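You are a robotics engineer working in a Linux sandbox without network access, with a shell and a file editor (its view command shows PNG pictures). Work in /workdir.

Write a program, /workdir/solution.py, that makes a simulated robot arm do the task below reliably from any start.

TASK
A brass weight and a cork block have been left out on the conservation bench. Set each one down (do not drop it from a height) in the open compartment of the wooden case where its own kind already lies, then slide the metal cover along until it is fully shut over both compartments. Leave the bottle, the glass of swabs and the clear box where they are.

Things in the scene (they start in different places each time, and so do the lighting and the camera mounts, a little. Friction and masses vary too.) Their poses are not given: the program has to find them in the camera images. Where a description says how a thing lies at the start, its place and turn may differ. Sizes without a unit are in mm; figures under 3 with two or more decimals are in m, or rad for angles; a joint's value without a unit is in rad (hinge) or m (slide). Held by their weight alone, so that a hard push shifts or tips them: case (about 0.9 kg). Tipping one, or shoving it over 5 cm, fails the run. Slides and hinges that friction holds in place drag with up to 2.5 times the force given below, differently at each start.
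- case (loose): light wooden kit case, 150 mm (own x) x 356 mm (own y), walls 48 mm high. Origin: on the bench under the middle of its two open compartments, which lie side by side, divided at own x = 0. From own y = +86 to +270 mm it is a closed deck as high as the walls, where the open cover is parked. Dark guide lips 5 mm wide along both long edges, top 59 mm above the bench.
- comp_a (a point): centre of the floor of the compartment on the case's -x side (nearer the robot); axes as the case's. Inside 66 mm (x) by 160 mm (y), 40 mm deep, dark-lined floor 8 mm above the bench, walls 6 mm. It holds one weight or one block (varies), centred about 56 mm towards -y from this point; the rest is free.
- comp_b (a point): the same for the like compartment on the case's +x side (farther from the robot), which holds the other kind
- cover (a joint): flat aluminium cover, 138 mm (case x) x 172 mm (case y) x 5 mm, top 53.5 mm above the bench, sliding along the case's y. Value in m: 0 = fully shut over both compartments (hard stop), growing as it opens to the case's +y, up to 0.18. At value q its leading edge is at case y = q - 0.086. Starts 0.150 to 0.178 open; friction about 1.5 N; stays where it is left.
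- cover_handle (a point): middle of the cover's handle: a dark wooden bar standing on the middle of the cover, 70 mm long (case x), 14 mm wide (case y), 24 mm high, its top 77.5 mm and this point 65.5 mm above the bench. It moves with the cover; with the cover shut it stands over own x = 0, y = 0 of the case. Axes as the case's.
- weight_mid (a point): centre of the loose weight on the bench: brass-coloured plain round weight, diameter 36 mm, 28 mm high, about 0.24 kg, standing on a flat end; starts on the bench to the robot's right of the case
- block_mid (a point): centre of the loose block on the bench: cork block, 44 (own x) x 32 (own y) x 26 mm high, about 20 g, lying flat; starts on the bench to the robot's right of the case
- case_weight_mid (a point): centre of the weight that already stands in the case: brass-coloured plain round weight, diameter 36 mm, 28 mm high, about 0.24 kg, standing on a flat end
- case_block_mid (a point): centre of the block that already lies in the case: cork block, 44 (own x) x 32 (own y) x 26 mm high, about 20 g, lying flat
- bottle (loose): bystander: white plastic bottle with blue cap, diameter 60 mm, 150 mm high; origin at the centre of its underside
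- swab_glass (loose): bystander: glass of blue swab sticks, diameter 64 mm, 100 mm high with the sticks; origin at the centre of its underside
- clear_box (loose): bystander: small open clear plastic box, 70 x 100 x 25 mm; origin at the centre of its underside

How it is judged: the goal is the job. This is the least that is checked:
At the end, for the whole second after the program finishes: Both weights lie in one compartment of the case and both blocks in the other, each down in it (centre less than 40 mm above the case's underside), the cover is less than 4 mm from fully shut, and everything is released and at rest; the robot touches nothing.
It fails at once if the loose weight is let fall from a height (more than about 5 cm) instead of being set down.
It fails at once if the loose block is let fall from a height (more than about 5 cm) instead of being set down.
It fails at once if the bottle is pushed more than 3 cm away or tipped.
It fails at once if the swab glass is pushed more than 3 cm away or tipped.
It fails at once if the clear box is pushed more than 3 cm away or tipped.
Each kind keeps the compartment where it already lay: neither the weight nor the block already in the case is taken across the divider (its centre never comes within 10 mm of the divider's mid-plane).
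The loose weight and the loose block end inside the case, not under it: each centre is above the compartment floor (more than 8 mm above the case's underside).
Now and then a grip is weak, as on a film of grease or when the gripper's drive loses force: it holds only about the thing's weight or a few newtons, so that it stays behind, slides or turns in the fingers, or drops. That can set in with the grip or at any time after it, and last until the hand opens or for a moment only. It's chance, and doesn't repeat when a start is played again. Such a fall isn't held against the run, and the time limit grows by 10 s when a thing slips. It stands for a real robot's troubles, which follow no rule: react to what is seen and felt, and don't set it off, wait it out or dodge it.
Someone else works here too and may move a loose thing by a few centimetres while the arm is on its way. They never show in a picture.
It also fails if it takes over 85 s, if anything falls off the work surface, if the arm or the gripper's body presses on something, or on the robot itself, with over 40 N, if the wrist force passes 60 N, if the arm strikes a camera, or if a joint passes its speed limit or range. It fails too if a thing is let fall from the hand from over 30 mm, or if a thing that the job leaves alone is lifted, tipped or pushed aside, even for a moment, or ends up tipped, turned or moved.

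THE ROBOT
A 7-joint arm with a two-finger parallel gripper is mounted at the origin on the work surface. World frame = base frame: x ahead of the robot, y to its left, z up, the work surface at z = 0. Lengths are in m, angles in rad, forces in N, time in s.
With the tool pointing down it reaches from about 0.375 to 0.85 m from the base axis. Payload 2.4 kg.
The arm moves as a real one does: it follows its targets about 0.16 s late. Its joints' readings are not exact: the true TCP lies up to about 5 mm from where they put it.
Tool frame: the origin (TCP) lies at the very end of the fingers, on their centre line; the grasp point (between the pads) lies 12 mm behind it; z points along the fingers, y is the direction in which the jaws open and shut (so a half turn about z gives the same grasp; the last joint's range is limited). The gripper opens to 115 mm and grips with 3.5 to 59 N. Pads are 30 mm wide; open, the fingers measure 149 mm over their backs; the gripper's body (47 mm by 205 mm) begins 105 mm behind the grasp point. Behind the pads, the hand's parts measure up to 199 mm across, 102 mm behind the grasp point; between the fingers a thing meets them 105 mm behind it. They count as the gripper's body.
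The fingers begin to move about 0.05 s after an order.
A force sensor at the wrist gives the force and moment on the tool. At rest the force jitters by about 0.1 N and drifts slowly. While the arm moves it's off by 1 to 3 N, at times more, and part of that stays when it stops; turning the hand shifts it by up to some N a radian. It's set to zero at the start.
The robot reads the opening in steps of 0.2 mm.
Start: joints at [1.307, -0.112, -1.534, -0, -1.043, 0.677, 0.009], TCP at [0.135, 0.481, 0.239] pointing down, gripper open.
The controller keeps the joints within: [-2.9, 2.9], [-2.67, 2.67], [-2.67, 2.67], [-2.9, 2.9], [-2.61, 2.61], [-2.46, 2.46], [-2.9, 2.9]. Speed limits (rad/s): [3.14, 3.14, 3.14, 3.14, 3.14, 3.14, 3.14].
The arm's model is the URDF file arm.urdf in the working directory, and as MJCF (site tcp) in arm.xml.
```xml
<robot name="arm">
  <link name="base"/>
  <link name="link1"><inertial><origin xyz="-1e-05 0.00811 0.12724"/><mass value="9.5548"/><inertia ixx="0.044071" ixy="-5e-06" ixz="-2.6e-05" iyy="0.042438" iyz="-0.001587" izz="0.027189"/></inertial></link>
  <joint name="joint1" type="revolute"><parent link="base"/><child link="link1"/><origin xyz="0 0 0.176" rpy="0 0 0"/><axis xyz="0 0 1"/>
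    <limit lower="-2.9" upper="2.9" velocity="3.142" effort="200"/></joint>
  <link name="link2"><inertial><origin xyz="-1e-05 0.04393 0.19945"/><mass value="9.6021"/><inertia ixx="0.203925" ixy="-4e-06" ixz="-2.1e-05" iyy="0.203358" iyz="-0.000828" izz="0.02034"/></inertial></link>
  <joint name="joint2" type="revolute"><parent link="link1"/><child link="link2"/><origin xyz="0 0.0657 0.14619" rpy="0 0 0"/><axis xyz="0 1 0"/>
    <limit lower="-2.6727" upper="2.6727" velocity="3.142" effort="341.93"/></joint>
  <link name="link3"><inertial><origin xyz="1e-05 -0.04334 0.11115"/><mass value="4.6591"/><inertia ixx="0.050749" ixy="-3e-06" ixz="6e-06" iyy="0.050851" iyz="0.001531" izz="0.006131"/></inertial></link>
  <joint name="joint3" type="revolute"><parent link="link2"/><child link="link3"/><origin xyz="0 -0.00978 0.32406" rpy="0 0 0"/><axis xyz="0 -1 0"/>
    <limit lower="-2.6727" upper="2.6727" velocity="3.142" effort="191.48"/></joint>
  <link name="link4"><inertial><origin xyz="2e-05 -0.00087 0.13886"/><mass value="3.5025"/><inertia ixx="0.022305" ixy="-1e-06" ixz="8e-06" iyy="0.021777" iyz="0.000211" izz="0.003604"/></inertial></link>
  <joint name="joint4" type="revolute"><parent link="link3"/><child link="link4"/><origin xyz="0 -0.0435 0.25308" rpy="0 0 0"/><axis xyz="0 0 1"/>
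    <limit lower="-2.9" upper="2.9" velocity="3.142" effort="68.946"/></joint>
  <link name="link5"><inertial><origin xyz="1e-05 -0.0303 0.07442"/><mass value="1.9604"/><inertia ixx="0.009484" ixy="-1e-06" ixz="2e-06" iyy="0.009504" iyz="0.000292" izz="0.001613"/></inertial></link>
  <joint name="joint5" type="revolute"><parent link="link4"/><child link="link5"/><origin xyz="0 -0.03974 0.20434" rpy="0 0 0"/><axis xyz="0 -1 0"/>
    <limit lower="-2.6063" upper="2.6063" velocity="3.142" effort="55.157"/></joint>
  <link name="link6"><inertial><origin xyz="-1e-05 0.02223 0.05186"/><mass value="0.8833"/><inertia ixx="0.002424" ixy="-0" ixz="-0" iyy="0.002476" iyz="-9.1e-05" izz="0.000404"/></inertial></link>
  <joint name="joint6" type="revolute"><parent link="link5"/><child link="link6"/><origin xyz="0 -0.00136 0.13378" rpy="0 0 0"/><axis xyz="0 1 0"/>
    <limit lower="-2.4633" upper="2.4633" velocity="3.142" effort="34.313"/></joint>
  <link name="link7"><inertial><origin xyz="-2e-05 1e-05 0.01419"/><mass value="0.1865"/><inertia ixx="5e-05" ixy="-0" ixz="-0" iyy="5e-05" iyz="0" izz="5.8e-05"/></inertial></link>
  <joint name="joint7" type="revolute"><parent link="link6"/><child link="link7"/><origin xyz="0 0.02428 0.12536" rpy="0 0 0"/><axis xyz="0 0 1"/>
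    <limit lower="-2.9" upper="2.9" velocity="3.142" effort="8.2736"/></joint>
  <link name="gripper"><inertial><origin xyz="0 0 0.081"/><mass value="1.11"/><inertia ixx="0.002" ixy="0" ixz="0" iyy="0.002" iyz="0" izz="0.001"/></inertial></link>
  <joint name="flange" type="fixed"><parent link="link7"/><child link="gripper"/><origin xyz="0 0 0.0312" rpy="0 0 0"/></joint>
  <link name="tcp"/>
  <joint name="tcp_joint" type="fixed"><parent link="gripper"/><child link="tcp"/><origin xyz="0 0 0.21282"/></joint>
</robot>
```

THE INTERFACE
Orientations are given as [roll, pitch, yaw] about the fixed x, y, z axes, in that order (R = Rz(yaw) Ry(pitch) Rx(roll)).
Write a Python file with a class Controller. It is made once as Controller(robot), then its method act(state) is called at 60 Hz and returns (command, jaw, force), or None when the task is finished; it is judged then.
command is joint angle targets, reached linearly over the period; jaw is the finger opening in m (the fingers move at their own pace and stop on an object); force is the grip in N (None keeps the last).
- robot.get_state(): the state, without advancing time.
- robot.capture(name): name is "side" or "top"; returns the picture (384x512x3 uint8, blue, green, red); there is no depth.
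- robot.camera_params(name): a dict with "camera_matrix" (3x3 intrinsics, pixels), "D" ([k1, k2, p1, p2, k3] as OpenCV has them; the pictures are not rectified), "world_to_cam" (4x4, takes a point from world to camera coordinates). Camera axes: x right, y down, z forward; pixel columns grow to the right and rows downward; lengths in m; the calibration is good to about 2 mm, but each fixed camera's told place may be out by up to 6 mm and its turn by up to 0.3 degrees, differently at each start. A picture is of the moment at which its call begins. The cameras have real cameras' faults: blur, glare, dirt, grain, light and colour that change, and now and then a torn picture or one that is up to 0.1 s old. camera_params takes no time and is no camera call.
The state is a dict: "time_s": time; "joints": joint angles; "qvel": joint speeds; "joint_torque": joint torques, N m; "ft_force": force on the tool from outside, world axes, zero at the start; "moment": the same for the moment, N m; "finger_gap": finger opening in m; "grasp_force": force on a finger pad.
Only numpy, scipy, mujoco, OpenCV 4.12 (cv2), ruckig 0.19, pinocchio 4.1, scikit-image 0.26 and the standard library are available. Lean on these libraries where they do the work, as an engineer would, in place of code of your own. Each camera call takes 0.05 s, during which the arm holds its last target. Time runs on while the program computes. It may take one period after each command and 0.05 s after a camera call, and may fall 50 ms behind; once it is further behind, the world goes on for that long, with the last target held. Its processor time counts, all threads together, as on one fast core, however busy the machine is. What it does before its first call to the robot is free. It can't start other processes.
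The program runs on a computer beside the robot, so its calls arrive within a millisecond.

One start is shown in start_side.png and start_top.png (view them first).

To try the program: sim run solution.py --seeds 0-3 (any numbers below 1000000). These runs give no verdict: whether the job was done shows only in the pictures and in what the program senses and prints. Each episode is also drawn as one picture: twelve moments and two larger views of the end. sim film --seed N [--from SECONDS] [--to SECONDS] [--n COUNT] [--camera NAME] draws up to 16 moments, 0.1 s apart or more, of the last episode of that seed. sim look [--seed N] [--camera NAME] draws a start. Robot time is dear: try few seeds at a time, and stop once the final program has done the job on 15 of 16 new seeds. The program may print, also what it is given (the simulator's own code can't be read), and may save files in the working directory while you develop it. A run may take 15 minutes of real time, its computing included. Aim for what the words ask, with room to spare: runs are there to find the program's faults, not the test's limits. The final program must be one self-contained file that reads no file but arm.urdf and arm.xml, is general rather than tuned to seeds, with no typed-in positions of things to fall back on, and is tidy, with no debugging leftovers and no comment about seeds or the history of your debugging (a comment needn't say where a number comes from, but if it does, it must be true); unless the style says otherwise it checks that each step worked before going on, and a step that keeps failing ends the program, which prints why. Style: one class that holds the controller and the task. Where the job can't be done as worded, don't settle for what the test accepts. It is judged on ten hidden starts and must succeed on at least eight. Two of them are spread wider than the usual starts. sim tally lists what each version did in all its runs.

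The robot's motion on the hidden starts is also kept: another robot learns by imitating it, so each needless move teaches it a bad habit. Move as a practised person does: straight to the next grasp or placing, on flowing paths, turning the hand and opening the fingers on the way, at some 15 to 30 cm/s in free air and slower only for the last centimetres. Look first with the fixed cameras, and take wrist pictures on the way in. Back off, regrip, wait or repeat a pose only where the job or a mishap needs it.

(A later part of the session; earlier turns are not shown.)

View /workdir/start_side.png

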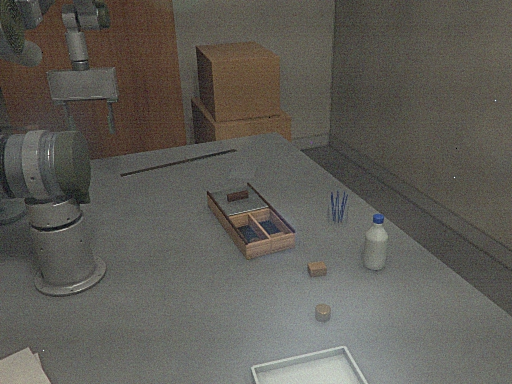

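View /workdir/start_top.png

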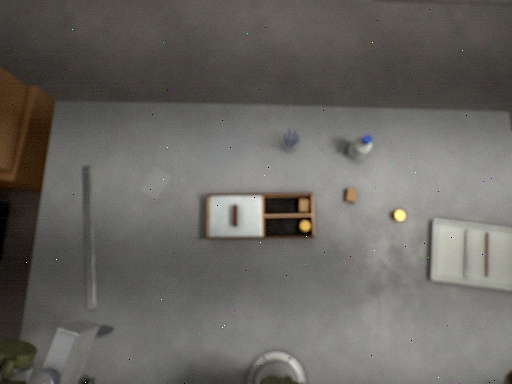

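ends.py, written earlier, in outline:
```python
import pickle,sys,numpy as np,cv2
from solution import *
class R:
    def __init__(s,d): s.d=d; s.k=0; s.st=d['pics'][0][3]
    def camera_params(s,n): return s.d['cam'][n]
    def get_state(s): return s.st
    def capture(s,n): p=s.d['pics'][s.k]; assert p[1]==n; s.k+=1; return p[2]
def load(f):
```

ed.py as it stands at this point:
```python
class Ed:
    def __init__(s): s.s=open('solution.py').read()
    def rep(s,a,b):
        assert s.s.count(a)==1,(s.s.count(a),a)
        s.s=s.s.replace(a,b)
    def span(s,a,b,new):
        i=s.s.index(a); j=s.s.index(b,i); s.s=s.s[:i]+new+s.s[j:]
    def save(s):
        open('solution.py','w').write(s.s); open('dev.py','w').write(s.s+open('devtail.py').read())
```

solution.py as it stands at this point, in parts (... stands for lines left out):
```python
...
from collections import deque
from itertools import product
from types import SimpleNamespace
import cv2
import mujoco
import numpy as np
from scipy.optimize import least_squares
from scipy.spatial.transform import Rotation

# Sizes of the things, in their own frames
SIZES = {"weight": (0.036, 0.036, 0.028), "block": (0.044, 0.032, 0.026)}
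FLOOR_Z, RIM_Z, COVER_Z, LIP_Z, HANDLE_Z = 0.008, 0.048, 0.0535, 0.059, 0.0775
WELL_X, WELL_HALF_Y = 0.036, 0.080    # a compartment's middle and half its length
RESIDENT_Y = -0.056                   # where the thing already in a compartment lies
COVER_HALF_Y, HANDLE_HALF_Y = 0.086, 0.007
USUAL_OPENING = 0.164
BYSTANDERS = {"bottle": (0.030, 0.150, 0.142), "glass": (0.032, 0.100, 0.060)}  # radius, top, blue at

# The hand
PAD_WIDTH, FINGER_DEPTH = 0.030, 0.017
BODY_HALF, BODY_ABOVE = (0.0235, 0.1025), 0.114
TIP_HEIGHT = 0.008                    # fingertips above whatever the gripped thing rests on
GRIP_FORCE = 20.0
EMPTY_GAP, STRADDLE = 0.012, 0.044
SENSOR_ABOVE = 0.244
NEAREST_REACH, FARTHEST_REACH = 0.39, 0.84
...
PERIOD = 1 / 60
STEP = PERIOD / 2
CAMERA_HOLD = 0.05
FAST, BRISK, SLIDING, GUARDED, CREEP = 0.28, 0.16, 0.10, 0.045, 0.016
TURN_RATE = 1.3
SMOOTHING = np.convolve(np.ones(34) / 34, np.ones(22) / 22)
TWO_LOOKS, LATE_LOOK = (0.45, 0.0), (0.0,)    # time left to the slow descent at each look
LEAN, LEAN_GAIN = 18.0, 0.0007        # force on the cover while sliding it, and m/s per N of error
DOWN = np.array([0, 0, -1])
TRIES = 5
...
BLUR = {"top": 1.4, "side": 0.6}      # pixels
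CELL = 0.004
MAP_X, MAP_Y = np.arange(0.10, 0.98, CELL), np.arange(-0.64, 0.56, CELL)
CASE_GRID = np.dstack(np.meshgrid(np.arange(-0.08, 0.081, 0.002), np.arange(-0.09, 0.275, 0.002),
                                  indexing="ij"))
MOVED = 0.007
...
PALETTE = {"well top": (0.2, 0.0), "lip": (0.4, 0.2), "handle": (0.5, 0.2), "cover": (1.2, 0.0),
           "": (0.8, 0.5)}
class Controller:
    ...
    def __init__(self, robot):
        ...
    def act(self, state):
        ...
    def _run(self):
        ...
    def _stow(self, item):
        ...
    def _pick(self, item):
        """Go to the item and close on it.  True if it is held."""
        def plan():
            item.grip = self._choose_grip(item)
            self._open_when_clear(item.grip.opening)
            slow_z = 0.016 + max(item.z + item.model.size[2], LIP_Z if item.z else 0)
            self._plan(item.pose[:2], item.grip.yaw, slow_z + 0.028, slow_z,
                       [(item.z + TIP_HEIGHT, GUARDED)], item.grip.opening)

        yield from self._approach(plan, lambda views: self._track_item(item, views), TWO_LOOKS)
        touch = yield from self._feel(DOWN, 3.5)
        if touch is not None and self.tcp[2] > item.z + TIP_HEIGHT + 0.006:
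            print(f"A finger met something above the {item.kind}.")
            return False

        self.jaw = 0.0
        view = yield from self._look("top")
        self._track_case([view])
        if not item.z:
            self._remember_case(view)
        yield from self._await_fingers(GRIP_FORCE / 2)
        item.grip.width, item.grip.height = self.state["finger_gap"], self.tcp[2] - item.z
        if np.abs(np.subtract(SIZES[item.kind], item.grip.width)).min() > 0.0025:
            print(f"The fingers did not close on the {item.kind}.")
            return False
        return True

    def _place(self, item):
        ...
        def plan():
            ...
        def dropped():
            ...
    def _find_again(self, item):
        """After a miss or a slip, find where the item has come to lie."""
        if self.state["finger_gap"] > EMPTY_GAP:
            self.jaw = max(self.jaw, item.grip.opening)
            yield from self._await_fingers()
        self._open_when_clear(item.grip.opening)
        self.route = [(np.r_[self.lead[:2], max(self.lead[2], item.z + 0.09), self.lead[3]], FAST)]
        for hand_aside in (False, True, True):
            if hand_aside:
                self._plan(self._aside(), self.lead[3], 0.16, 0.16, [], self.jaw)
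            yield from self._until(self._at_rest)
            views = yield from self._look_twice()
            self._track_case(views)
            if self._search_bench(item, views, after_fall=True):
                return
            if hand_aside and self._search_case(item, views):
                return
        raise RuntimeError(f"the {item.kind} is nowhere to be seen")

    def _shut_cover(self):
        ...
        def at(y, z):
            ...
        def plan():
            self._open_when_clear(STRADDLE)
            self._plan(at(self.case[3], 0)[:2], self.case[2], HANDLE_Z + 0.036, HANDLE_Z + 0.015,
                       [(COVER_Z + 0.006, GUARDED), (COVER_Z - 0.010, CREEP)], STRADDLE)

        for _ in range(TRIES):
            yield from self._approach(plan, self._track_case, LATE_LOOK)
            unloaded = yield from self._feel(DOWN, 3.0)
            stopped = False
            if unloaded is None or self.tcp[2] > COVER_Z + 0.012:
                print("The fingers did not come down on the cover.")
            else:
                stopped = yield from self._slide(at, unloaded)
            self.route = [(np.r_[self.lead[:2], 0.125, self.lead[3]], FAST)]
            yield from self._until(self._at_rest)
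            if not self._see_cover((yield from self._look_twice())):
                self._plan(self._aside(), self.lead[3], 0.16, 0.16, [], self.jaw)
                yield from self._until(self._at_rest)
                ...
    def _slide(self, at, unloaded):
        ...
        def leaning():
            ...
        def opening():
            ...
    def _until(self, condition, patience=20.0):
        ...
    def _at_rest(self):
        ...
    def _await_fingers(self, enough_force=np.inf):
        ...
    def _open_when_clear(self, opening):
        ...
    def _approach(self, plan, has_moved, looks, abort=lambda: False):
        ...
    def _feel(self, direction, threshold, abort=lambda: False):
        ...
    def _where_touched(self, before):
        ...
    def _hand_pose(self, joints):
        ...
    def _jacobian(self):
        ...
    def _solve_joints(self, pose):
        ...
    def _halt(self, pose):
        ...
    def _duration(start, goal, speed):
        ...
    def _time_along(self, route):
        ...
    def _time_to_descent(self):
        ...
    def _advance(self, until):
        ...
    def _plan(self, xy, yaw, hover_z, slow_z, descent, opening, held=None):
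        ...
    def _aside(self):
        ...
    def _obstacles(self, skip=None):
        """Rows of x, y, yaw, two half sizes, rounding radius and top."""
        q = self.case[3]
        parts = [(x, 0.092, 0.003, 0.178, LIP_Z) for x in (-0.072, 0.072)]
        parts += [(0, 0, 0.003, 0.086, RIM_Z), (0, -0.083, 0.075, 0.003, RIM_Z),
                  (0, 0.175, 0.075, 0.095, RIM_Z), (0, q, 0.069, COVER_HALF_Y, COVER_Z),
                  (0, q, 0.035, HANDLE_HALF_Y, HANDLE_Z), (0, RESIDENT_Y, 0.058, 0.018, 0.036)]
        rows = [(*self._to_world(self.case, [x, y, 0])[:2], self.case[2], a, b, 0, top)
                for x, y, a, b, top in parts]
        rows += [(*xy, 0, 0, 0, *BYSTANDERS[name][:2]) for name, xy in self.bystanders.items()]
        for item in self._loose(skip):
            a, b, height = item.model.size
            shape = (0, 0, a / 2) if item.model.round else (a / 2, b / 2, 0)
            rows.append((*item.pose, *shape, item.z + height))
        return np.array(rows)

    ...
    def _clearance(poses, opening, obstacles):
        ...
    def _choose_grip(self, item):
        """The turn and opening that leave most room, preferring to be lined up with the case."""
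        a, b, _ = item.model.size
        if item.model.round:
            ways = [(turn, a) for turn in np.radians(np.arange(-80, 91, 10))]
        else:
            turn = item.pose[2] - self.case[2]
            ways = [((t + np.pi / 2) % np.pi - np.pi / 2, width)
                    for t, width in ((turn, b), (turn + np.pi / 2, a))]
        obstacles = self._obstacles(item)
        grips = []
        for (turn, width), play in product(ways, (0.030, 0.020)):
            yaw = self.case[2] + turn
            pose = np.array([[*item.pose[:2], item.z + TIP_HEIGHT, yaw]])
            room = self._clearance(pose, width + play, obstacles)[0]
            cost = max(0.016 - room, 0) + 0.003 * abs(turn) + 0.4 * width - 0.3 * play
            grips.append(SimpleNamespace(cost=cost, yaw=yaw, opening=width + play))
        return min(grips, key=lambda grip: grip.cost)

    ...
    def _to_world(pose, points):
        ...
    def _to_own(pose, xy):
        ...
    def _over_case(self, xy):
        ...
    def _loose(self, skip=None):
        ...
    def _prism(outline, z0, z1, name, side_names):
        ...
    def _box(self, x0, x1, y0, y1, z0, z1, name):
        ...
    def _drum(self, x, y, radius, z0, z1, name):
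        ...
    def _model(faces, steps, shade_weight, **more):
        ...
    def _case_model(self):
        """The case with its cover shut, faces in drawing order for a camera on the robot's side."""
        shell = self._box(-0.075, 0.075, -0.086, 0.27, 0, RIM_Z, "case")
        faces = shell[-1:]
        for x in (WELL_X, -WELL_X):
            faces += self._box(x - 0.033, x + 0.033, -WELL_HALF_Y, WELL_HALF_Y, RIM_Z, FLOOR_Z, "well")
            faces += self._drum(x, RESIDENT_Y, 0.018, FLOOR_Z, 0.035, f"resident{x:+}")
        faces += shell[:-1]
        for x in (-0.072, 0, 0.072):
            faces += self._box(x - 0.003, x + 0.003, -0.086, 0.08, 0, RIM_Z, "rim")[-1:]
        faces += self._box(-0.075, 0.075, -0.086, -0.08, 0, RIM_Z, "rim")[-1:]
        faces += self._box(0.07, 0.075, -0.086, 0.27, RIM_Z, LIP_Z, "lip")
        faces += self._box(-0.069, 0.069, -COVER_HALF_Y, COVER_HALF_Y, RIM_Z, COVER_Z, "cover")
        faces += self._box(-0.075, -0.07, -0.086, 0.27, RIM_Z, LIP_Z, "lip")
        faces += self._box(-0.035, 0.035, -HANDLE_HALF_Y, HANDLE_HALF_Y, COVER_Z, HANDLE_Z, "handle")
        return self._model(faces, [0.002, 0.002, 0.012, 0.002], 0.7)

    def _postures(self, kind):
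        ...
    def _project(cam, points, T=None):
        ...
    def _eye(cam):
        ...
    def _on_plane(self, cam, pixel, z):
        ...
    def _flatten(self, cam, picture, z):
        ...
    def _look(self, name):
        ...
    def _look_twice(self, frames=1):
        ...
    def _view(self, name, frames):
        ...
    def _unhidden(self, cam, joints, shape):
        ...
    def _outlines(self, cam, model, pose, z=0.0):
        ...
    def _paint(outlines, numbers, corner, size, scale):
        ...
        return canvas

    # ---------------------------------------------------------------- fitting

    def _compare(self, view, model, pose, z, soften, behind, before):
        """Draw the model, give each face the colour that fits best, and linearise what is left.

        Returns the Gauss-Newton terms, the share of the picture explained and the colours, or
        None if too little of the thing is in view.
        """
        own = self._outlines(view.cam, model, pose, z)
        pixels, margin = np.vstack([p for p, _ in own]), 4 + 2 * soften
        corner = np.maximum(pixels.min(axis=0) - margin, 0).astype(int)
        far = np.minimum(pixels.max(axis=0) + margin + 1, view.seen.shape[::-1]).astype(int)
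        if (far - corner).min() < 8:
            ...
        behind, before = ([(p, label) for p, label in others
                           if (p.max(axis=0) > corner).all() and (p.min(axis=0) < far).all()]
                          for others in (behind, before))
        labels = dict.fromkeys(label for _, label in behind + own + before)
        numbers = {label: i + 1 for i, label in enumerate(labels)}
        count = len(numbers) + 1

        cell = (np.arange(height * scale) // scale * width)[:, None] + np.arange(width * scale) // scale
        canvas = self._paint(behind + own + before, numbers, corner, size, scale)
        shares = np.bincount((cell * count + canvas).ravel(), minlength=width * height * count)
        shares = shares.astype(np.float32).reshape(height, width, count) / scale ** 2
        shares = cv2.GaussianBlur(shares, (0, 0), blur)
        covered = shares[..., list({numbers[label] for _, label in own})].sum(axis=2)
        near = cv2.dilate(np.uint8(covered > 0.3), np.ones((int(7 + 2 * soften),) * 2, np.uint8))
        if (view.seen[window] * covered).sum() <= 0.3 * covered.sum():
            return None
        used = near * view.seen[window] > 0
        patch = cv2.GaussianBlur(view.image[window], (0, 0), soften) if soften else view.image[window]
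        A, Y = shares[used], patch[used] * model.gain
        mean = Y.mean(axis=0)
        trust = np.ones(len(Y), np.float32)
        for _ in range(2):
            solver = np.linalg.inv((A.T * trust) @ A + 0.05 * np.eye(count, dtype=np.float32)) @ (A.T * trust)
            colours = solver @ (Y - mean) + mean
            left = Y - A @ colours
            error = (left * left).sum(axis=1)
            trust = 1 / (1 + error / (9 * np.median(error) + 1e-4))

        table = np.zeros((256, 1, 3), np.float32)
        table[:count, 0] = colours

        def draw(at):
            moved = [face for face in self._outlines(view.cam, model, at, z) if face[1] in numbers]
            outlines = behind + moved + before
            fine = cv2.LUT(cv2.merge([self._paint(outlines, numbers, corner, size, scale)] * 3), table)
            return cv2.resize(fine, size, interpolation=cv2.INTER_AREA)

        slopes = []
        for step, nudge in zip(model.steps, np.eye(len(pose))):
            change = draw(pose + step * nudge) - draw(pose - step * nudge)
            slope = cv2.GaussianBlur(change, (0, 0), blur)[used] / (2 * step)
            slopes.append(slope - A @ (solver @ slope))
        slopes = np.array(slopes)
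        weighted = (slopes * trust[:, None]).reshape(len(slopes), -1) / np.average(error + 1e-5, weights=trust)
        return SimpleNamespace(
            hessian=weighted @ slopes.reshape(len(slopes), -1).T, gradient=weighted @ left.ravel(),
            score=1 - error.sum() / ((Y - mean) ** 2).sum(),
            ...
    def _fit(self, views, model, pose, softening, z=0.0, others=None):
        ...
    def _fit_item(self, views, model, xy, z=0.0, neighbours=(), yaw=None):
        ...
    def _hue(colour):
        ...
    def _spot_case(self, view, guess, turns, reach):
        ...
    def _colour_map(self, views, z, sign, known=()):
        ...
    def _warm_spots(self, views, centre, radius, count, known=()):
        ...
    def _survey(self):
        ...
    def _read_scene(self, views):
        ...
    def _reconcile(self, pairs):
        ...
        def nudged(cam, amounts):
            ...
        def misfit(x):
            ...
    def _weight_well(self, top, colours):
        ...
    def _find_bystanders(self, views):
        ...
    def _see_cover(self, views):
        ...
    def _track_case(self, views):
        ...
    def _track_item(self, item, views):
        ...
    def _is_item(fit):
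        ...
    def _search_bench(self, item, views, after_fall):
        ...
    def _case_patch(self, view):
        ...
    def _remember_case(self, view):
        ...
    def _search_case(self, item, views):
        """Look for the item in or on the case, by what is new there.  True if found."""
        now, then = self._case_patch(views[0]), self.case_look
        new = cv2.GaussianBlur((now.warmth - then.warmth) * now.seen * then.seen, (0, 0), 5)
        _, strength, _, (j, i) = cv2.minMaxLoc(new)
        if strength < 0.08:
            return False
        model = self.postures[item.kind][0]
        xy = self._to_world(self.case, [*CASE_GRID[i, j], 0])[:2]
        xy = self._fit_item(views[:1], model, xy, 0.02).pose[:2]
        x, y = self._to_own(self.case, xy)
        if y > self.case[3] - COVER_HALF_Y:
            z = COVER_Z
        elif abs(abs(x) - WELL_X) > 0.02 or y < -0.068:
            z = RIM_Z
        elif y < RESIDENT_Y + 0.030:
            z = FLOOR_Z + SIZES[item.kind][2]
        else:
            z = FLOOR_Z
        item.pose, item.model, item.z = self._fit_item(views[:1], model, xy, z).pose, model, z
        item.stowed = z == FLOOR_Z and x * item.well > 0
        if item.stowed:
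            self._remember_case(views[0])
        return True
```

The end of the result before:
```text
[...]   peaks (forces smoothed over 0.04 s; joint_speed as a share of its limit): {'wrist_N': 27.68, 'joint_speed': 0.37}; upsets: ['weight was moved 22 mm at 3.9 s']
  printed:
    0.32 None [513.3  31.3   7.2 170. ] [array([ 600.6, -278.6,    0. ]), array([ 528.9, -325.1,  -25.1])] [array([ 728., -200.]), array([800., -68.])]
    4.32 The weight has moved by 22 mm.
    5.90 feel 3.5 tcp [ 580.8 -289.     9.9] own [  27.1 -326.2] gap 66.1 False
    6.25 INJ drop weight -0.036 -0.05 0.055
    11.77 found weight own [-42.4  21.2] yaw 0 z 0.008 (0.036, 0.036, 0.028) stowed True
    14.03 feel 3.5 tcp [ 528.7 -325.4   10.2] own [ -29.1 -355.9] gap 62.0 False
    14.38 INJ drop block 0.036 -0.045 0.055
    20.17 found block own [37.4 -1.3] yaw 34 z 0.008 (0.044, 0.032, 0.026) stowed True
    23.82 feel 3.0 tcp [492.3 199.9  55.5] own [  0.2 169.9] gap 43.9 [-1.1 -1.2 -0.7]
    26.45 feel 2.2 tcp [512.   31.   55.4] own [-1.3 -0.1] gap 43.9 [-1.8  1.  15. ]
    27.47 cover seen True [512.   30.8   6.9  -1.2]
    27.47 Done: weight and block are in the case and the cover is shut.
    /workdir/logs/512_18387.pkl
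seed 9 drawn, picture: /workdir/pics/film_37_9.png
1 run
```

```bash
cd /workdir; cat > shots.py <<'E'
from ends import *
f=sys.argv[1]; d,r,c=load(f); T=[]
for k,p in enumerate(d['pics']):
    if k<6 or not(float(sys.argv[2])<=p[0]<=float(sys.argv[3])): continue
    m=c._project(c.cams[p[1]],c._to_world(c.case,[0,-.04,.03])).astype(int)-[64,48]
    im=cv2.resize(p[2][m[1]:m[1]+96,m[0]:m[0]+128],None,fx=3,fy=3,interpolation=2); cv2.putText(im,'%.1f'%p[0],(3,20),0,.7,(0,255,0),2); T.append(im)
while len(T)%5: T.append(T[0]*0)
cv2.imwrite('pics/s.png',np.vstack([np.hstack(T[i:i+5]) for i in range(0,len(T),5)]))
E
python3 shots.py logs/512_18387.pkl 8 30; sim film --seed 9 --from 8 --to 10 --n 8 --camera side
```

View /workdir/pics/s.png

```text
picture: /workdir/pics/part_1_9.png
```

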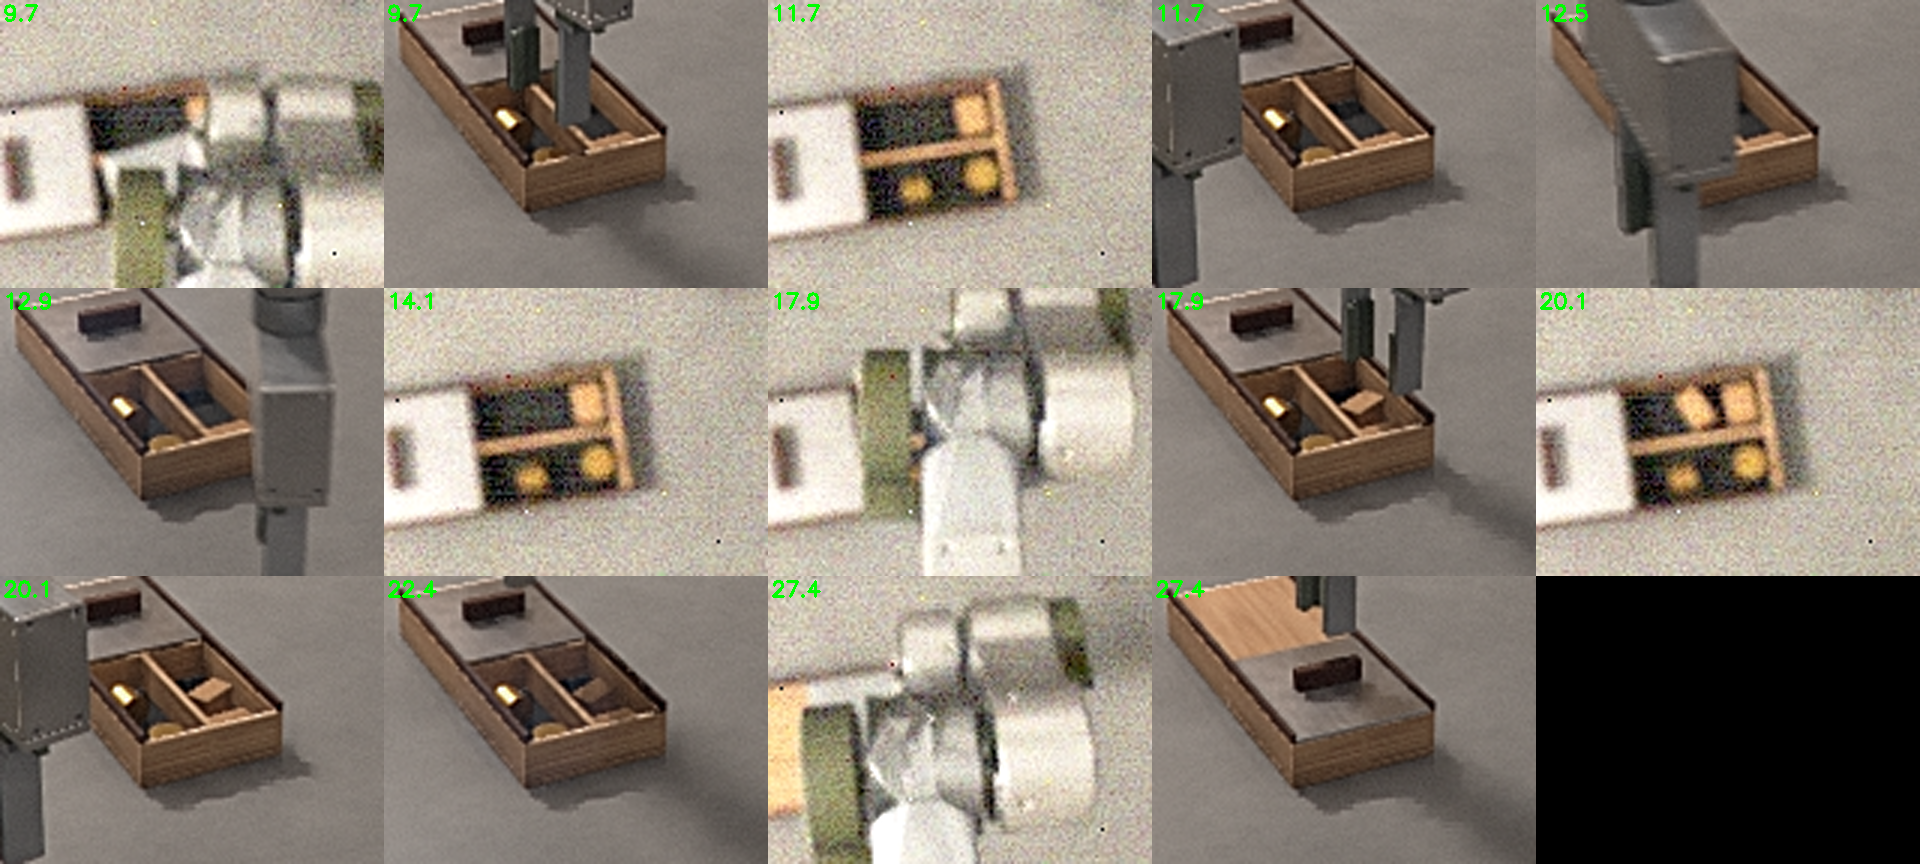

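```bash
cd /workdir; (cat solution.py devtail.py; echo "DROP={'weight':(1,-.052,.037),'block':(1,-.050,.036)}"; cat injC.py) > ib.py
sim run ib.py --seeds 10-10 | cut -c1-190; sim run dev.py --seeds 20-23 | cut -c1-190
```

```text
seed 10: ran (48.8 s, 1.55 s of it while the program computed)
  peaks (forces smoothed over 0.04 s; joint_speed as a share of its limit): {'wrist_N': 43.78, 'joint_speed': 0.48}
  printed:
    0.32 None [566.1  -7.   -8.9 161.4] [array([ 490., -316.,    0.]), array([ 586.4, -276.7,    6.3])] [array([ 736., -144.]), array([764.,  52.])]
    5.24 feel 3.5 tcp [ 489.5 -316.1   10.2] own [ -27.6 -317.3] gap 66.1 False
    5.59 INJ drop weight 0.036 -0.052 0.037
    11.59 found weight own [ 45.8 -91.7] yaw 0 z 0.0 (0.036, 0.036, 0.028) stowed False
    13.63 feel 3.5 tcp [ 580.5 -113.8   64.5] own [  30.8 -103.2] gap 66.1 [1.1 0.1 0.1]
    13.63 A finger met something above the weight.
    14.48 The case has moved by 18 mm.
    16.88 found weight own [ 30.1 -15.3] yaw 0 z 0.008 (0.036, 0.036, 0.028) stowed True
    19.50 feel 3.5 tcp [ 586.1 -276.8   10. ] own [  82.  -244.5] gap 62.0 False
    19.85 INJ drop block -0.036 -0.05 0.036
    25.44 found block own [  46.9 -101.7] yaw 10 z 0.0 (0.044, 0.032, 0.026) stowed False
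    27.44 feel 3.5 tcp [ 573.5 -136.3   59.3] own [  40.6 -109.6] gap 73.9 [2.7 0.7 0.1]
    27.44 A finger met something above the block.
    30.54 found block own [ -29.5 -101.5] yaw -33 z 0.0 (0.044, 0.032, 0.026) stowed False
    32.83 feel 3.5 tcp [ 495.6 -119.4   58.7] own [ -39.  -109.2] gap 73.9 [ 0.6  0.3 -0.3]
    32.83 A finger met something above the block.
    33.71 The case has moved by 13 mm.
    35.68 found block own [-38.8 -44.2] yaw -3 z 0.034 (0.044, 0.032, 0.026) stowed False
    38.27 feel 3.5 tcp [506.9 -69.1  50. ] own [-38.6 -44.1] gap 62.0 [ 0.3  0.1 -0.4]
    38.27 A finger met something above the block.
    41.52 found block own [-38.4 -44.3] yaw -3 z 0.034 (0.044, 0.032, 0.026) stowed False
    44.13 feel 3.5 tcp [507.3 -69.5  49.9] own [-38.1 -44.4] gap 62.0 [ 0.4  0.4 -0.4]
    44.13 A finger met something above the block.
    47.42 found block own [-38.4 -44.1] yaw -3 z 0.034 (0.044, 0.032, 0.026) stowed False
    47.42 Giving up: the block could not be put in the case in 5 tries
    /workdir/logs/552_18443.pkl
seed 10 drawn, picture: /workdir/pics/film_38_10.png
1 run
seed 20: ran (24.38 s, 0.5 s of it while the program computed)
  peaks (forces smoothed over 0.04 s; joint_speed as a share of its limit): {'wrist_N': 28.54, 'joint_speed': 0.2}; upsets: ['weight was moved 26 mm at 3.7 s']
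  printed:
    0.32 None [498.5 -41.6   0.5 160.7] [array([ 586.4, -358.6,    0. ]), array([ 470.3, -450.8,    3.8])] [array([ 712., -280.]), array([792., -48.])]
    4.05 The weight has moved by 27 mm.
    5.68 feel 3.5 tcp [ 564.7 -342.3    9.8] own [  63.5 -301.2] gap 66.1 False
    9.52 feel 3.0 tcp [462.4 -23.6  15.8] own [-35.9  18.4] gap 35.5 [ 2.2 -1.  -2.5]
    12.80 feel 3.5 tcp [ 470.  -450.6    9.9] own [ -32.2 -408.7] gap 62.0 False
    16.97 feel 3.0 tcp [534.2 -23.9  16. ] own [35.9 17.4] gap 31.8 [ 2.2 -1.  -0.6]
    19.45 feel 3.0 tcp [497.1 119.4  55.4] own [  0.1 161. ] gap 43.9 [ 2.4 -1.  -0.4]
    22.03 feel 2.2 tcp [497.7 -42.1  55.3] own [-0.8 -0.5] gap 43.9 [ 3.   1.7 14.2]
    23.02 cover seen True [499.4 -41.6   0.6  -3.6]
    23.02 Done: weight and block are in the case and the cover is shut.
    /workdir/logs/499_18463.pkl
seed 21: ran (24.1 s, 0.57 s of it while the program computed)
  peaks (forces smoothed over 0.04 s; joint_speed as a share of its limit): {'wrist_N': 27.08, 'joint_speed': 0.43}
  printed:
    0.32 None [663.5 -64.4 -10.6 168.8] [array([ 343.3, -382.8,    0. ]), array([ 638.3, -317.5,   35.8])] [array([ 708., -256.]), array([ 792., -124.])]
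    5.88 feel 3.5 tcp [ 342.9 -382.7    9.9] own [-256.5 -371.9] gap 66.1 False
    10.09 feel 3.0 tcp [632.1 -36.9  16.6] own [-35.9  21.3] gap 35.3 [ 0.1 -0.7 -3.1]
    12.88 feel 3.5 tcp [ 638.3 -317.8   10.1] own [  21.9 -253.7] gap 62.0 False
    16.51 feel 3.0 tcp [702.5 -51.4  16.3] own [35.9 20. ] gap 31.8 [ 0.2 -0.8 -0.7]
    18.98 feel 3.0 tcp [694.9 101.6  55.9] own [  0.3 168.9] gap 43.9 [ 0.1 -1.  -0.4]
    21.67 feel 2.2 tcp [664.1 -63.2  55.7] own [0.3 1.3] gap 43.9 [-0.6  1.  17.4]
    22.73 cover seen True [660.  -64.4 -10.4  -0.6]
    22.73 Done: weight and block are in the case and the cover is shut.
    /workdir/logs/660_18463.pkl
seed 22: ran (22.23 s, 0.5 s of it while the program computed)
  peaks (forces smoothed over 0.04 s; joint_speed as a share of its limit): {'wrist_N': 29.35, 'joint_speed': 0.34}
  printed:
    0.32 None [583.4 -45.2   3.6 161.5] [array([ 631.7, -237.2,    0. ]), array([ 502. , -214.3,   28.1])] [array([ 740., -200.]), array([828.,  20.])]
    5.30 feel 3.5 tcp [ 631.2 -237.4    9.9] own [  35.6 -194.8] gap 66.1 False
    8.72 feel 3.0 tcp [618.3 -24.2  16.2] own [36.1 18.7] gap 35.5 [-0.4  0.5 -3.2]
    11.27 feel 3.5 tcp [ 501.7 -214.5   10. ] own [ -92.3 -163.8] gap 62.0 False
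    14.68 feel 3.0 tcp [546.5 -29.5  16.3] own [-35.8  18. ] gap 31.8 [-0.3  0.5 -0.5]
    17.15 feel 3.0 tcp [573.5 115.6  55.5] own [  0.2 161.2] gap 43.9 [-0.6  0.4 -0.5]
    19.83 feel 2.2 tcp [583.6 -46.9  55.5] own [ 0.1 -1.7] gap 43.9 [-1.4  3.6 17.9]
    20.87 cover seen True [584.2 -45.4   3.8  -1.7]
    20.87 Done: weight and block are in the case and the cover is shut.
    /workdir/logs/584_18462.pkl
seed 23: ran (23.74 s, 0.49 s of it while the program computed)
  peaks (forces smoothed over 0.04 s; joint_speed as a share of its limit): {'wrist_N': 26.97, 'joint_speed': 0.2}; upsets: ['weight was moved 27 mm at 3.3 s']
  printed:
    0.32 None [641.9 -40.9  -9.9 166.7] [array([ 568.4, -237.5,    0. ]), array([ 439.9, -382.6,  -38. ])] [array([ 748., -180.]), array([832., -36.])]
    3.61 The weight has moved by 24 mm.
    5.29 feel 3.5 tcp [ 587.8 -223.7   10.1] own [ -21.8 -189.3] gap 66.1 False
    8.66 feel 3.0 tcp [610.2 -14.   16.3] own [-35.9  21. ] gap 35.3 [-1.2 -2.4 -2.8]
    11.86 feel 3.5 tcp [ 439.4 -382.6   10.1] own [-140.6 -371.5] gap 62.0 False
    15.99 feel 3.0 tcp [681.  -27.2  16.5] own [36.2 20.2] gap 31.8 [-1.6 -2.5 -0.6]
    18.46 feel 3.0 tcp [670.9 123.1  55.8] own [  0.2 166.6] gap 43.9 [-1.6 -2.5 -0.8]
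    21.32 feel 2.2 tcp [641.6 -42.6  55.7] own [-0.  -1.7] gap 43.9 [-1.5  1.3 16.9]
    22.38 cover seen True [639.3 -41.9  -9.8  -1.6]
    22.38 Done: weight and block are in the case and the cover is shut.
    /workdir/logs/639_18463.pkl
seed 20 drawn, picture: /workdir/pics/film_42_20.png
seed 21 drawn, picture: /workdir/pics/film_42_21.png
seed 22 drawn, picture: /workdir/pics/film_42_22.png
seed 23 drawn, picture: /workdir/pics/film_42_23.png
4 run
```

```bash
cd /workdir; python3 - <<'E'
from ed import Ed
e=Ed()
e.span("        cell = (np.arange(height * scale)","        covered = shares",'''        cell = (np.arange(height * scale) // scale * width)[:, None] + np.arange(width * scale) // scale

        def shares_of(outlines):
            canvas = self._paint(outlines, numbers, corner, size, scale)
            hits = np.bincount((cell * count + canvas).ravel(), minlength=width * height * count)
            return cv2.GaussianBlur(np.float32(hits).reshape(height, width, count) / scale ** 2, (0, 0), blur)

        shares = shares_of(behind + own + before)
''')
e.rep("""        table = np.zeros((256, 1, 3), np.float32)
""","""        unexplained = Y - mean
        if behind or before:
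            B = shares_of(behind + before)[used]
            unexplained -= B @ np.linalg.solve(B.T @ B + ridge, B.T @ unexplained)

        table = np.zeros((256, 1, 3), np.float32)
""")
e.rep("""        trust = np.ones(len(Y), np.float32)
""","""        trust, ridge = np.ones(len(Y), np.float32), 0.05 * np.eye(count, dtype=np.float32)
""")
e.rep("+ 0.05 * np.eye(count, dtype=np.float32)) @","+ ridge) @")
e.rep("((Y - mean) ** 2).sum(),","((unexplained ** 2).sum() + 1e-6),")
e.rep("the share of the picture explained and the colours, or\n        None if too little of the thing is in view.","the colours and a score: the share of the misfit without\n        the thing that drawing it removes.  None if too little of the thing is in view.")
e.rep("""        if touch is not None and self.tcp[2] > item.z + TIP_HEIGHT + 0.006:
            print(f"A finger met something above the {item.kind}.")
            return False
""","""        if touch is not None:
            self.route = [(self.lead + [0, 0, 0.002, 0], BRISK)]
            if self.tcp[2] > item.z + item.model.size[2] - 0.007:
                print(f"A finger met something above the {item.kind}.")
                return False
""")
e.save()
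E
export OMP_NUM_THREADS=1 OPENBLAS_NUM_THREADS=1; python3 t2.py | sed 's/np.float64//g;s/array//g;s/dict_values//' | awk 'NR%2{printf "%s %s %s ",$1,$2,$3; n=split($0,a,/\), \(/); printf "%s | ", substr(a[2],1,6)} NR%2==0{print substr($0,index($0,"weight"))}'
cat > t3.py <<'E'
from ends import *
d,r,c=load('logs/552_18443.pkl')
for k,p in enumerate(d['pics']):
    if p[1]=='top' and k>6 and k+1<len(d['pics']) and abs(d['pics'][k+1][0]-p[0])<.07:
        vs=[view(c,r,k),view(c,r,k+1)]; c._track_case(vs)
        it=c.items['weight' if p[0]<18 else 'block']; c.items['weight'].stowed=p[0]>18
        sp=c._warm_spots(vs,it.pose[:2],.6,2,c._loose(it))
        print('%.1f'%p[0],[(c._to_own(c.case,x)*1e3,[(round(f.score,2),c._to_own(c.case,f.pose[:2])*1e3) for f in [c._fit_item(vs,m,x) for m in c.postures[it.kind]]]) for x in sp])
E
python3 t3.py; python3 shots.py logs/552_18443.pkl 8 36
```

View /workdir/pics/s.png

```text
0 None 0.39s -0.036 | weight [ 0.  -0.7  0. ] 0.96 9ms block [-0.8 -1.4  0.5] 0.92 9ms
1 None 0.38s 0.036) | weight [-1.8 -4.   0. ] 0.92 8ms block [-0.8 -2.2  0.5] 0.96 10ms
2 None 0.39s 0.036) | weight [0.5 0.5 0. ] 0.88 10ms block [-0.1 -1.  -1.2] 0.90 9ms
3 None 0.37s -0.036 | weight [-0.   1.7  0. ] 0.88 9ms block [-1.1  0.5 -1.6] 0.85 9ms
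4 None 0.38s 0.036) | weight [ 0.2 -3.3  0. ] 0.82 9ms block [-0.5 -2.5 -0.9] 0.88 9ms
5 None 0.37s 0.036) | weight [ 0.7 -1.6  0. ] 0.91 8ms block [ 0.4 -0.2 -0.6] 0.93 8ms
6 None 0.36s -0.036 | weight [-0.4  1.   0. ] 0.89 10ms block [0.2 0.5 0.4] 0.93 12ms
7 None 0.39s -0.036 | weight [ 0.2 -0.5  0. ] 0.91 9ms block [-0.1 -0.7 -1.5] 0.91 8ms
8 None 0.38s -0.036 | weight [-0.8 -3.   0. ] 0.89 8ms block [-0.2 -0.8 -0.2] 0.95 9ms
9 None 0.37s -0.036 | weight [-0.9 -0.9  0. ] 0.93 9ms block [-0.1  0.   1. ] 0.93 10ms
10 None 0.37s 0.036) | weight [ 0.1 -1.4  0. ] 0.95 8ms block [ 0.1 -0.7  0.3] 0.94 9ms
11 None 0.38s -0.036 | weight [-0.4 -0.8  0. ] 0.90 9ms block [-0.1 -1.1 -0.1] 0.93 9ms
12 None 0.37s -0.036 | weight [ 0.1 -0.2  0. ] 0.90 8ms block [ 0.1 -0.6 -0.9] 0.95 9ms
13 None 0.38s -0.036 | weight [-0.3 -0.3  0. ] 0.97 8ms block [-0.5 -1.  -0.5] 0.93 9ms
14 None 0.39s 0.036) | weight [-1.2 -2.   0. ] 0.93 9ms block [-0.6 -1.9  2.3] 0.93 11ms
15 None 0.39s -0.036 | weight [-1.1 -0.1  0. ] 0.92 8ms block [-0.3 -1.4  0.2] 0.94 9ms
16 None 0.39s -0.036 | weight [0.7 1.2 0. ] 0.89 9ms block [ 0.2 -0.2 -0.3] 0.96 10ms
17 None 0.39s 0.036) | weight [-1.3 -3.   0. ] 0.92 9ms block [ 0.4 -1.5  0.4] 0.87 12ms
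18 None 0.38s -0.036 | weight [-0.3 -0.4  0. ] 0.93 8ms block [-0.3 -0.3  0.2] 0.95 10ms
19 None 0.37s -0.036 | weight [-0.9 -2.2  0. ] 0.91 8ms block [-0.3 -0.9  0.1] 0.96 9ms
20 None 0.37s -0.036 | weight [-0.9 -0.2  0. ] 0.89 8ms block [-0.4  0.6  0.5] 0.95 10ms
21 None 0.38s -0.036 | weight [ 0.2 -1.   0. ] 0.91 9ms block [-0.1 -1.9 -0.9] 0.69 10ms
22 None 0.40s 0.036) | weight [-0.3  0.   0. ] 0.88 9ms block [-0.4 -0.1  1.7] 0.90 11ms
23 None 0.38s -0.036 | weight [-0.9 -2.8  0. ] 0.87 9ms block [0.1 0.2 0.5] 0.94 10ms
9.1 []
11.5 [(array([  46.4, -103. ]), [(np.float32(0.28), array([ 45.8, -91.7])), (np.float32(0.27), array([ 42.1, -90.9]))]), (array([ -34.4, -103.6]), [(np.float32(0.14), array([-32.4, -92.8])), (np.float32(0.2), array([-32.5, -88.8]))])]
The case has moved by 18 mm.
14.4 []
16.8 []
23.2 []
25.3 [(array([  50. , -103.2]), [(np.float32(0.21), array([ 51.2, -98.6])), (np.float32(0.21), array([ 47., -93.]))]), (array([  13.2, -102.8]), [(np.float32(0.27), array([  15.9, -109.9])), (np.float32(0.08), array([  12.9, -110.5]))])]
28.2 []
30.4 [(array([ -31.5, -104.1]), [(np.float32(0.2), array([ -29.5, -101.5])), (np.float32(0.15), array([-30.8, -93.9]))]), (array([   9.3, -103.7]), [(np.float32(0.33), array([  11.3, -113. ])), (np.float32(0.17), array([  9.2, -87.6]))])]
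The case has moved by 13 mm.
33.6 []
35.6 []
39.3 []
41.4 []
45.2 []
47.3 []
```

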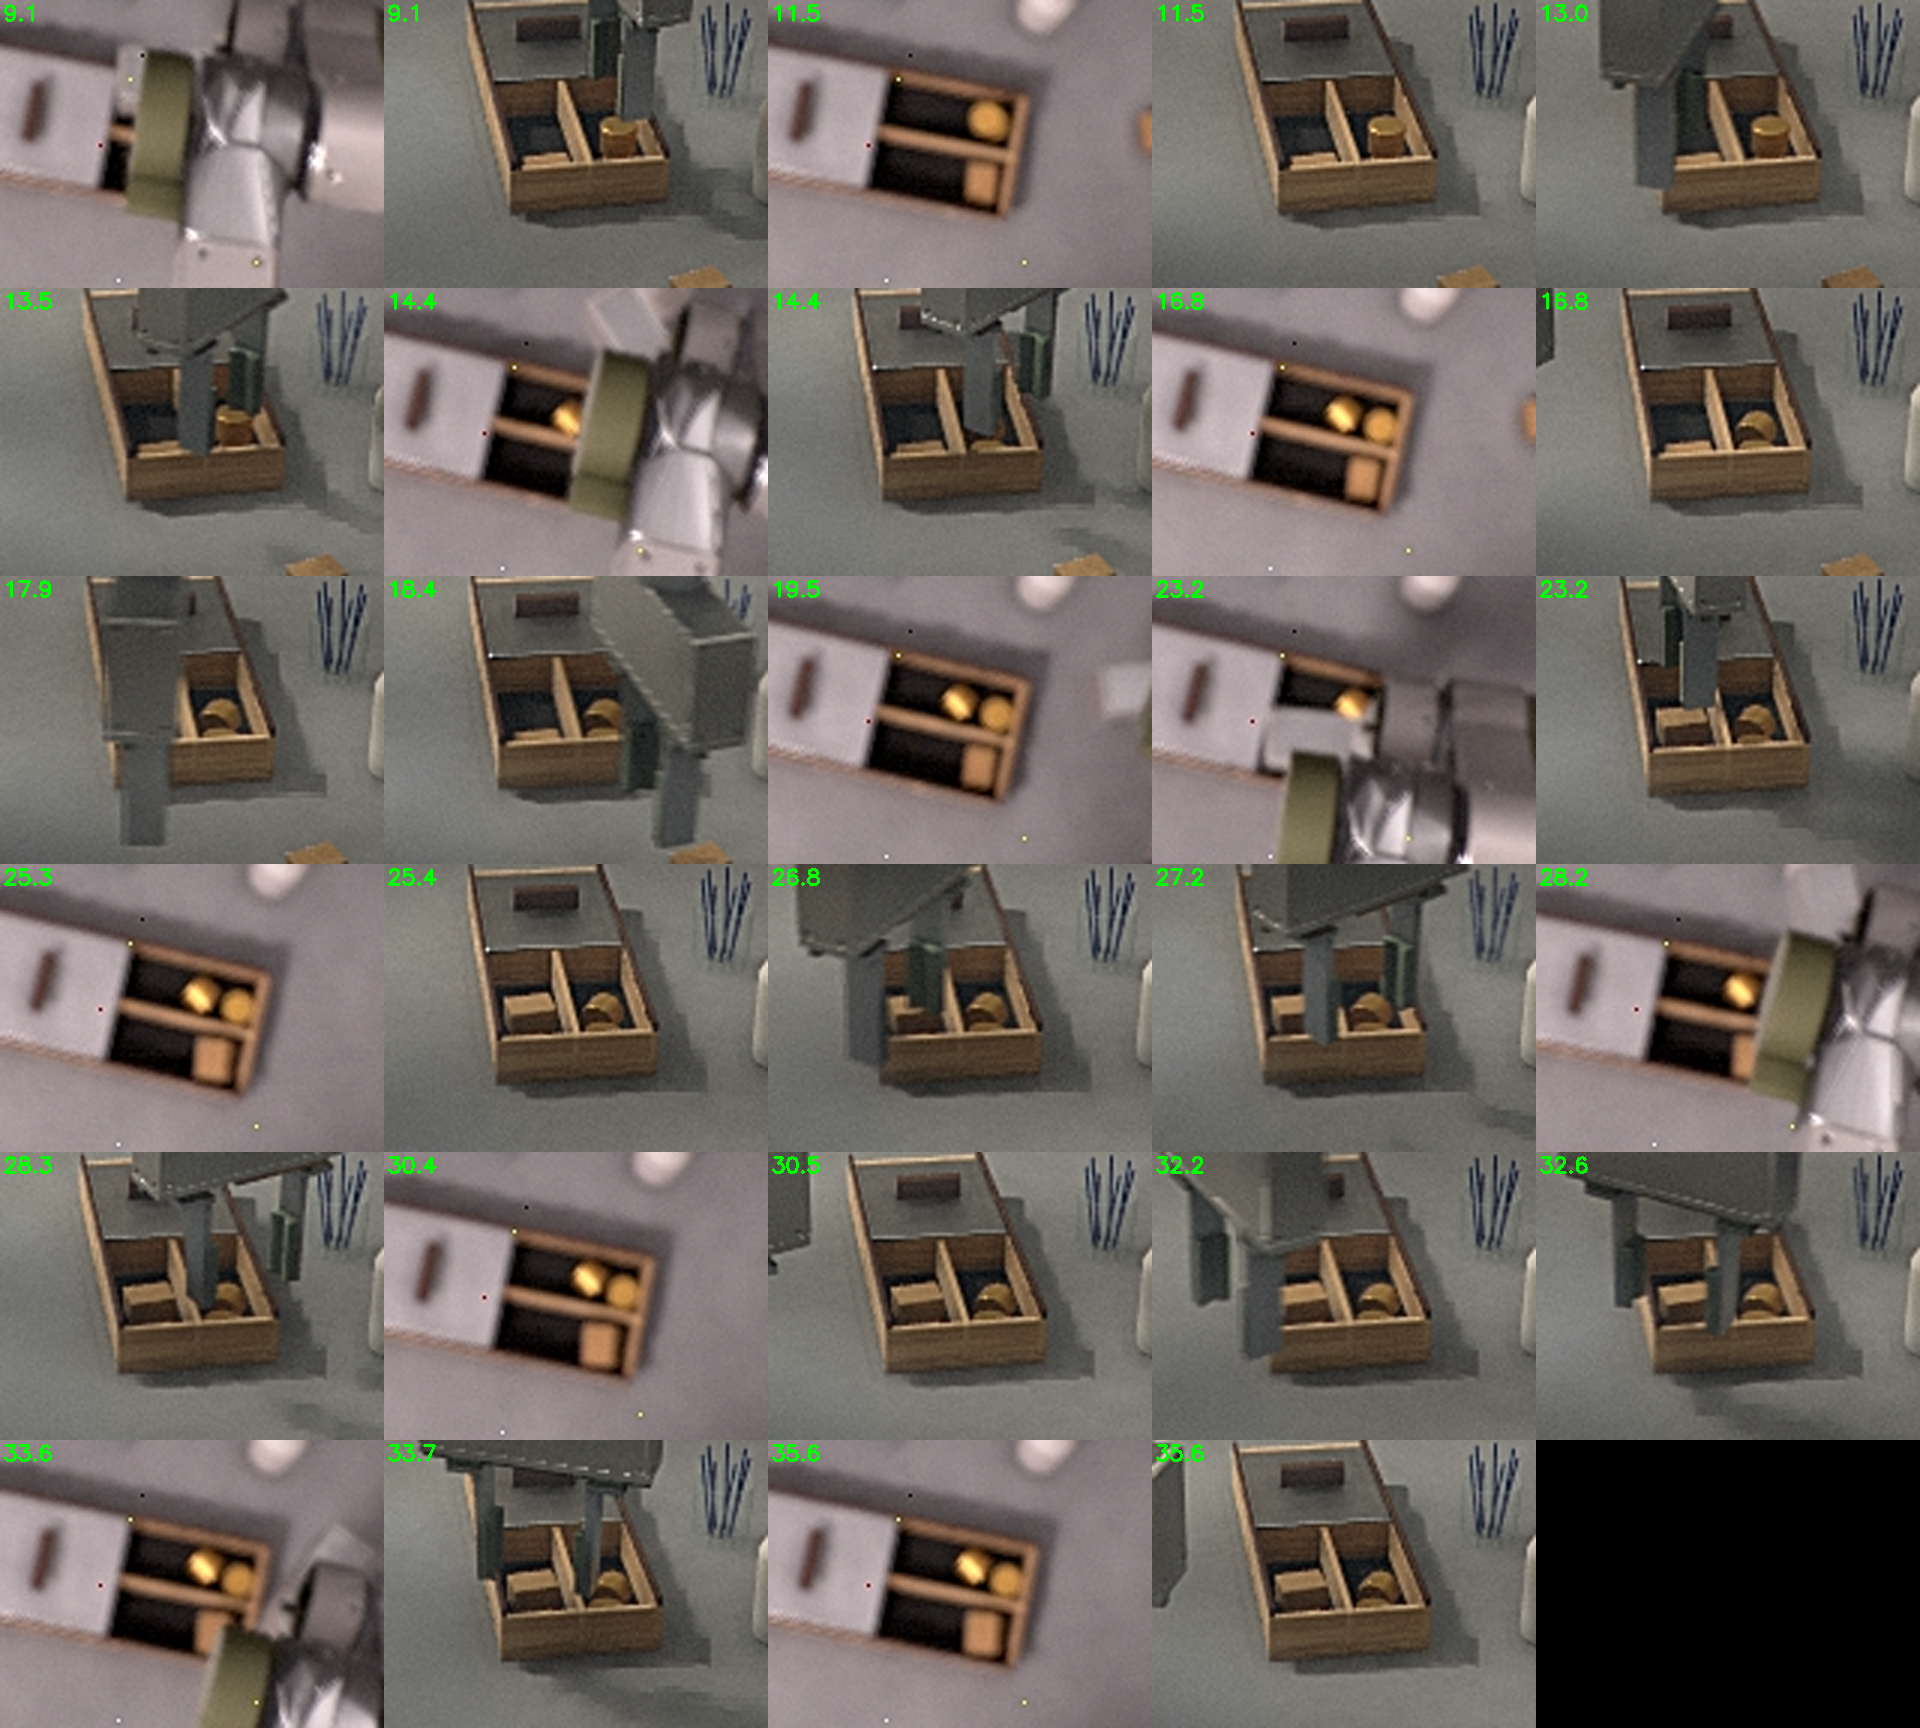

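```bash
cd /workdir; python3 - <<'E'
from ed import Ed
e=Ed()
e.s=e.s.replace("_see_cover","_measure_case")
e.rep("""            self._track_case(views)
            if self._search_bench""","""            if not (hand_aside and self._measure_case(views)):
                self._track_case(views)
            if self._search_bench""")
e.rep("LIP_Z if item.z else 0)","LIP_Z if item.z or item.grip.room < 0.010 else 0)")
e.rep("cost=cost, yaw=yaw,","cost=cost, room=room, yaw=yaw,")
i=e.s.index("        if strength < 0.08:\n")
e.s=e.s[:i]+'''        model = self.postures[item.kind][0]
        if strength < 0.08:
            return self._search_stacked(item, model, views[1])
        xy = self._to_world(self.case, [*CASE_GRID[i, j], 0])[:2]
        xy = self._fit_item(views[:1], model, xy, 0.02).pose[:2]
        x, y = self._to_own(self.case, xy)
        if y < RESIDENT_Y + 0.030 and self._search_stacked(item, model, views[1]):
            return True
        if y > self.case[3] - COVER_HALF_Y:
            z = COVER_Z
        elif abs(abs(x) - WELL_X) > 0.02 or y < -0.068:
            z = RIM_Z
        else:
            z = FLOOR_Z
        item.pose, item.model, item.z = self._fit_item(views[:1], model, xy, z).pose, model, z
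        item.stowed = z == FLOOR_Z and x * item.well > 0
        if item.stowed:
            self._remember_case(views[0])
        return True

    def _search_stacked(self, item, model, side):
        """Look for the item on top of a thing in the case, where only the side camera tells."""
        fits = [self._fit_item([side], model, self._to_world(self.case, [x, RESIDENT_Y + 0.008, 0])[:2], STACK_Z)
                for x in (-WELL_X, WELL_X)]
        fit = max(fits, key=lambda f: f.score)
        if fit.score < 0.4:
            return False
        item.pose, item.model, item.z = fit.pose, model, STACK_Z
        return True
'''
e.rep("RESIDENT_Y = -0.056                   # where the thing already in a compartment lies","RESIDENT_Y, STACK_Z = -0.056, 0.035   # place and top of the thing already in a compartment")
e.rep("FLOOR_Z, 0.035, f\"resident","FLOOR_Z, STACK_Z, f\"resident")
e.rep("0.058, 0.018, 0.036)]","0.058, 0.018, STACK_Z)]")
e.save()
E
sed -i 's/_see_cover/_measure_case/g' devtail.py; cat solution.py devtail.py > dev.py
cat > t3.py <<'E'
from ends import *
import glob
for f,tw in(('logs/552_18443.pkl',18),('logs/512_18387.pkl',13),('logs/523_18365.pkl',20)):
  d,r,c=load(f); print(f)
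  for k,p in enumerate(d['pics'][:-2]):
    if p[1]=='top' and k>6 and abs(d['pics'][k+1][0]-p[0])<.07 and c._hand_pose(p[3]['joints'])[2]>.15:
        vs=[view(c,r,k),view(c,r,k+1)]; c._measure_case(vs)
        it=c.items['weight' if p[0]<tw else 'block']
        print('%.1f'%p[0],it.kind,it.well,[(round(float(f.score),2),c._to_own(c.case,f.pose[:2])*1e3,round(f.pose[2],2)) for f in [c._fit_item(vs[1:],c.postures[it.kind][0],c._to_world(c.case,[x,-.048,0])[:2],STACK_Z) for x in(-.036,.036)]])
E
python3 t3.py
```

```text
logs/552_18443.pkl
11.5 weight 0.036 [(-1.13, array([-36. , -35.9]), np.float64(0.0)), (0.85, array([ 34.6, -45.4]), np.float64(0.0))]
16.8 weight 0.036 [(-1.93, array([-35.5, -52.6]), np.float64(0.0)), (0.6, array([ 28.8, -55.4]), np.float64(0.0))]
25.3 block -0.036 [(0.88, array([-39.4, -44.6]), np.float64(-0.08)), (0.59, array([ 29.3, -55.8]), np.float64(1.08))]
30.4 block -0.036 [(0.87, array([-40.1, -44.4]), np.float64(-0.07)), (0.6, array([ 32.8, -59.7]), np.float64(1.01))]
35.6 block -0.036 [(0.88, array([-40.1, -44.3]), np.float64(-0.07)), (0.6, array([ 32.5, -59.1]), np.float64(1.01))]
41.4 block -0.036 [(0.89, array([-40.2, -44.4]), np.float64(-0.06)), (0.62, array([ 32.6, -59. ]), np.float64(1.0))]
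logs/512_18387.pkl
11.7 weight -0.036 [(-2.02, array([-29.2, -43.5]), np.float64(0.0)), (-1.31, array([ 49.2, -39.3]), np.float64(0.0))]
20.1 block 0.036 [(-0.3, array([-42.7, -55. ]), np.float64(1.51)), (0.37, array([ 32.6, -32.3]), np.float64(0.31))]
logs/523_18365.pkl
11.7 weight -0.036 [(-0.46, array([-21.9, -46.8]), np.float64(0.0)), (0.16, array([ 31.3, -31.5]), np.float64(0.0))]
28.2 block 0.036 [(0.21, array([-36.1, -33.2]), np.float64(1.0)), (0.21, array([ 36.5, -35. ]), np.float64(0.9))]
```

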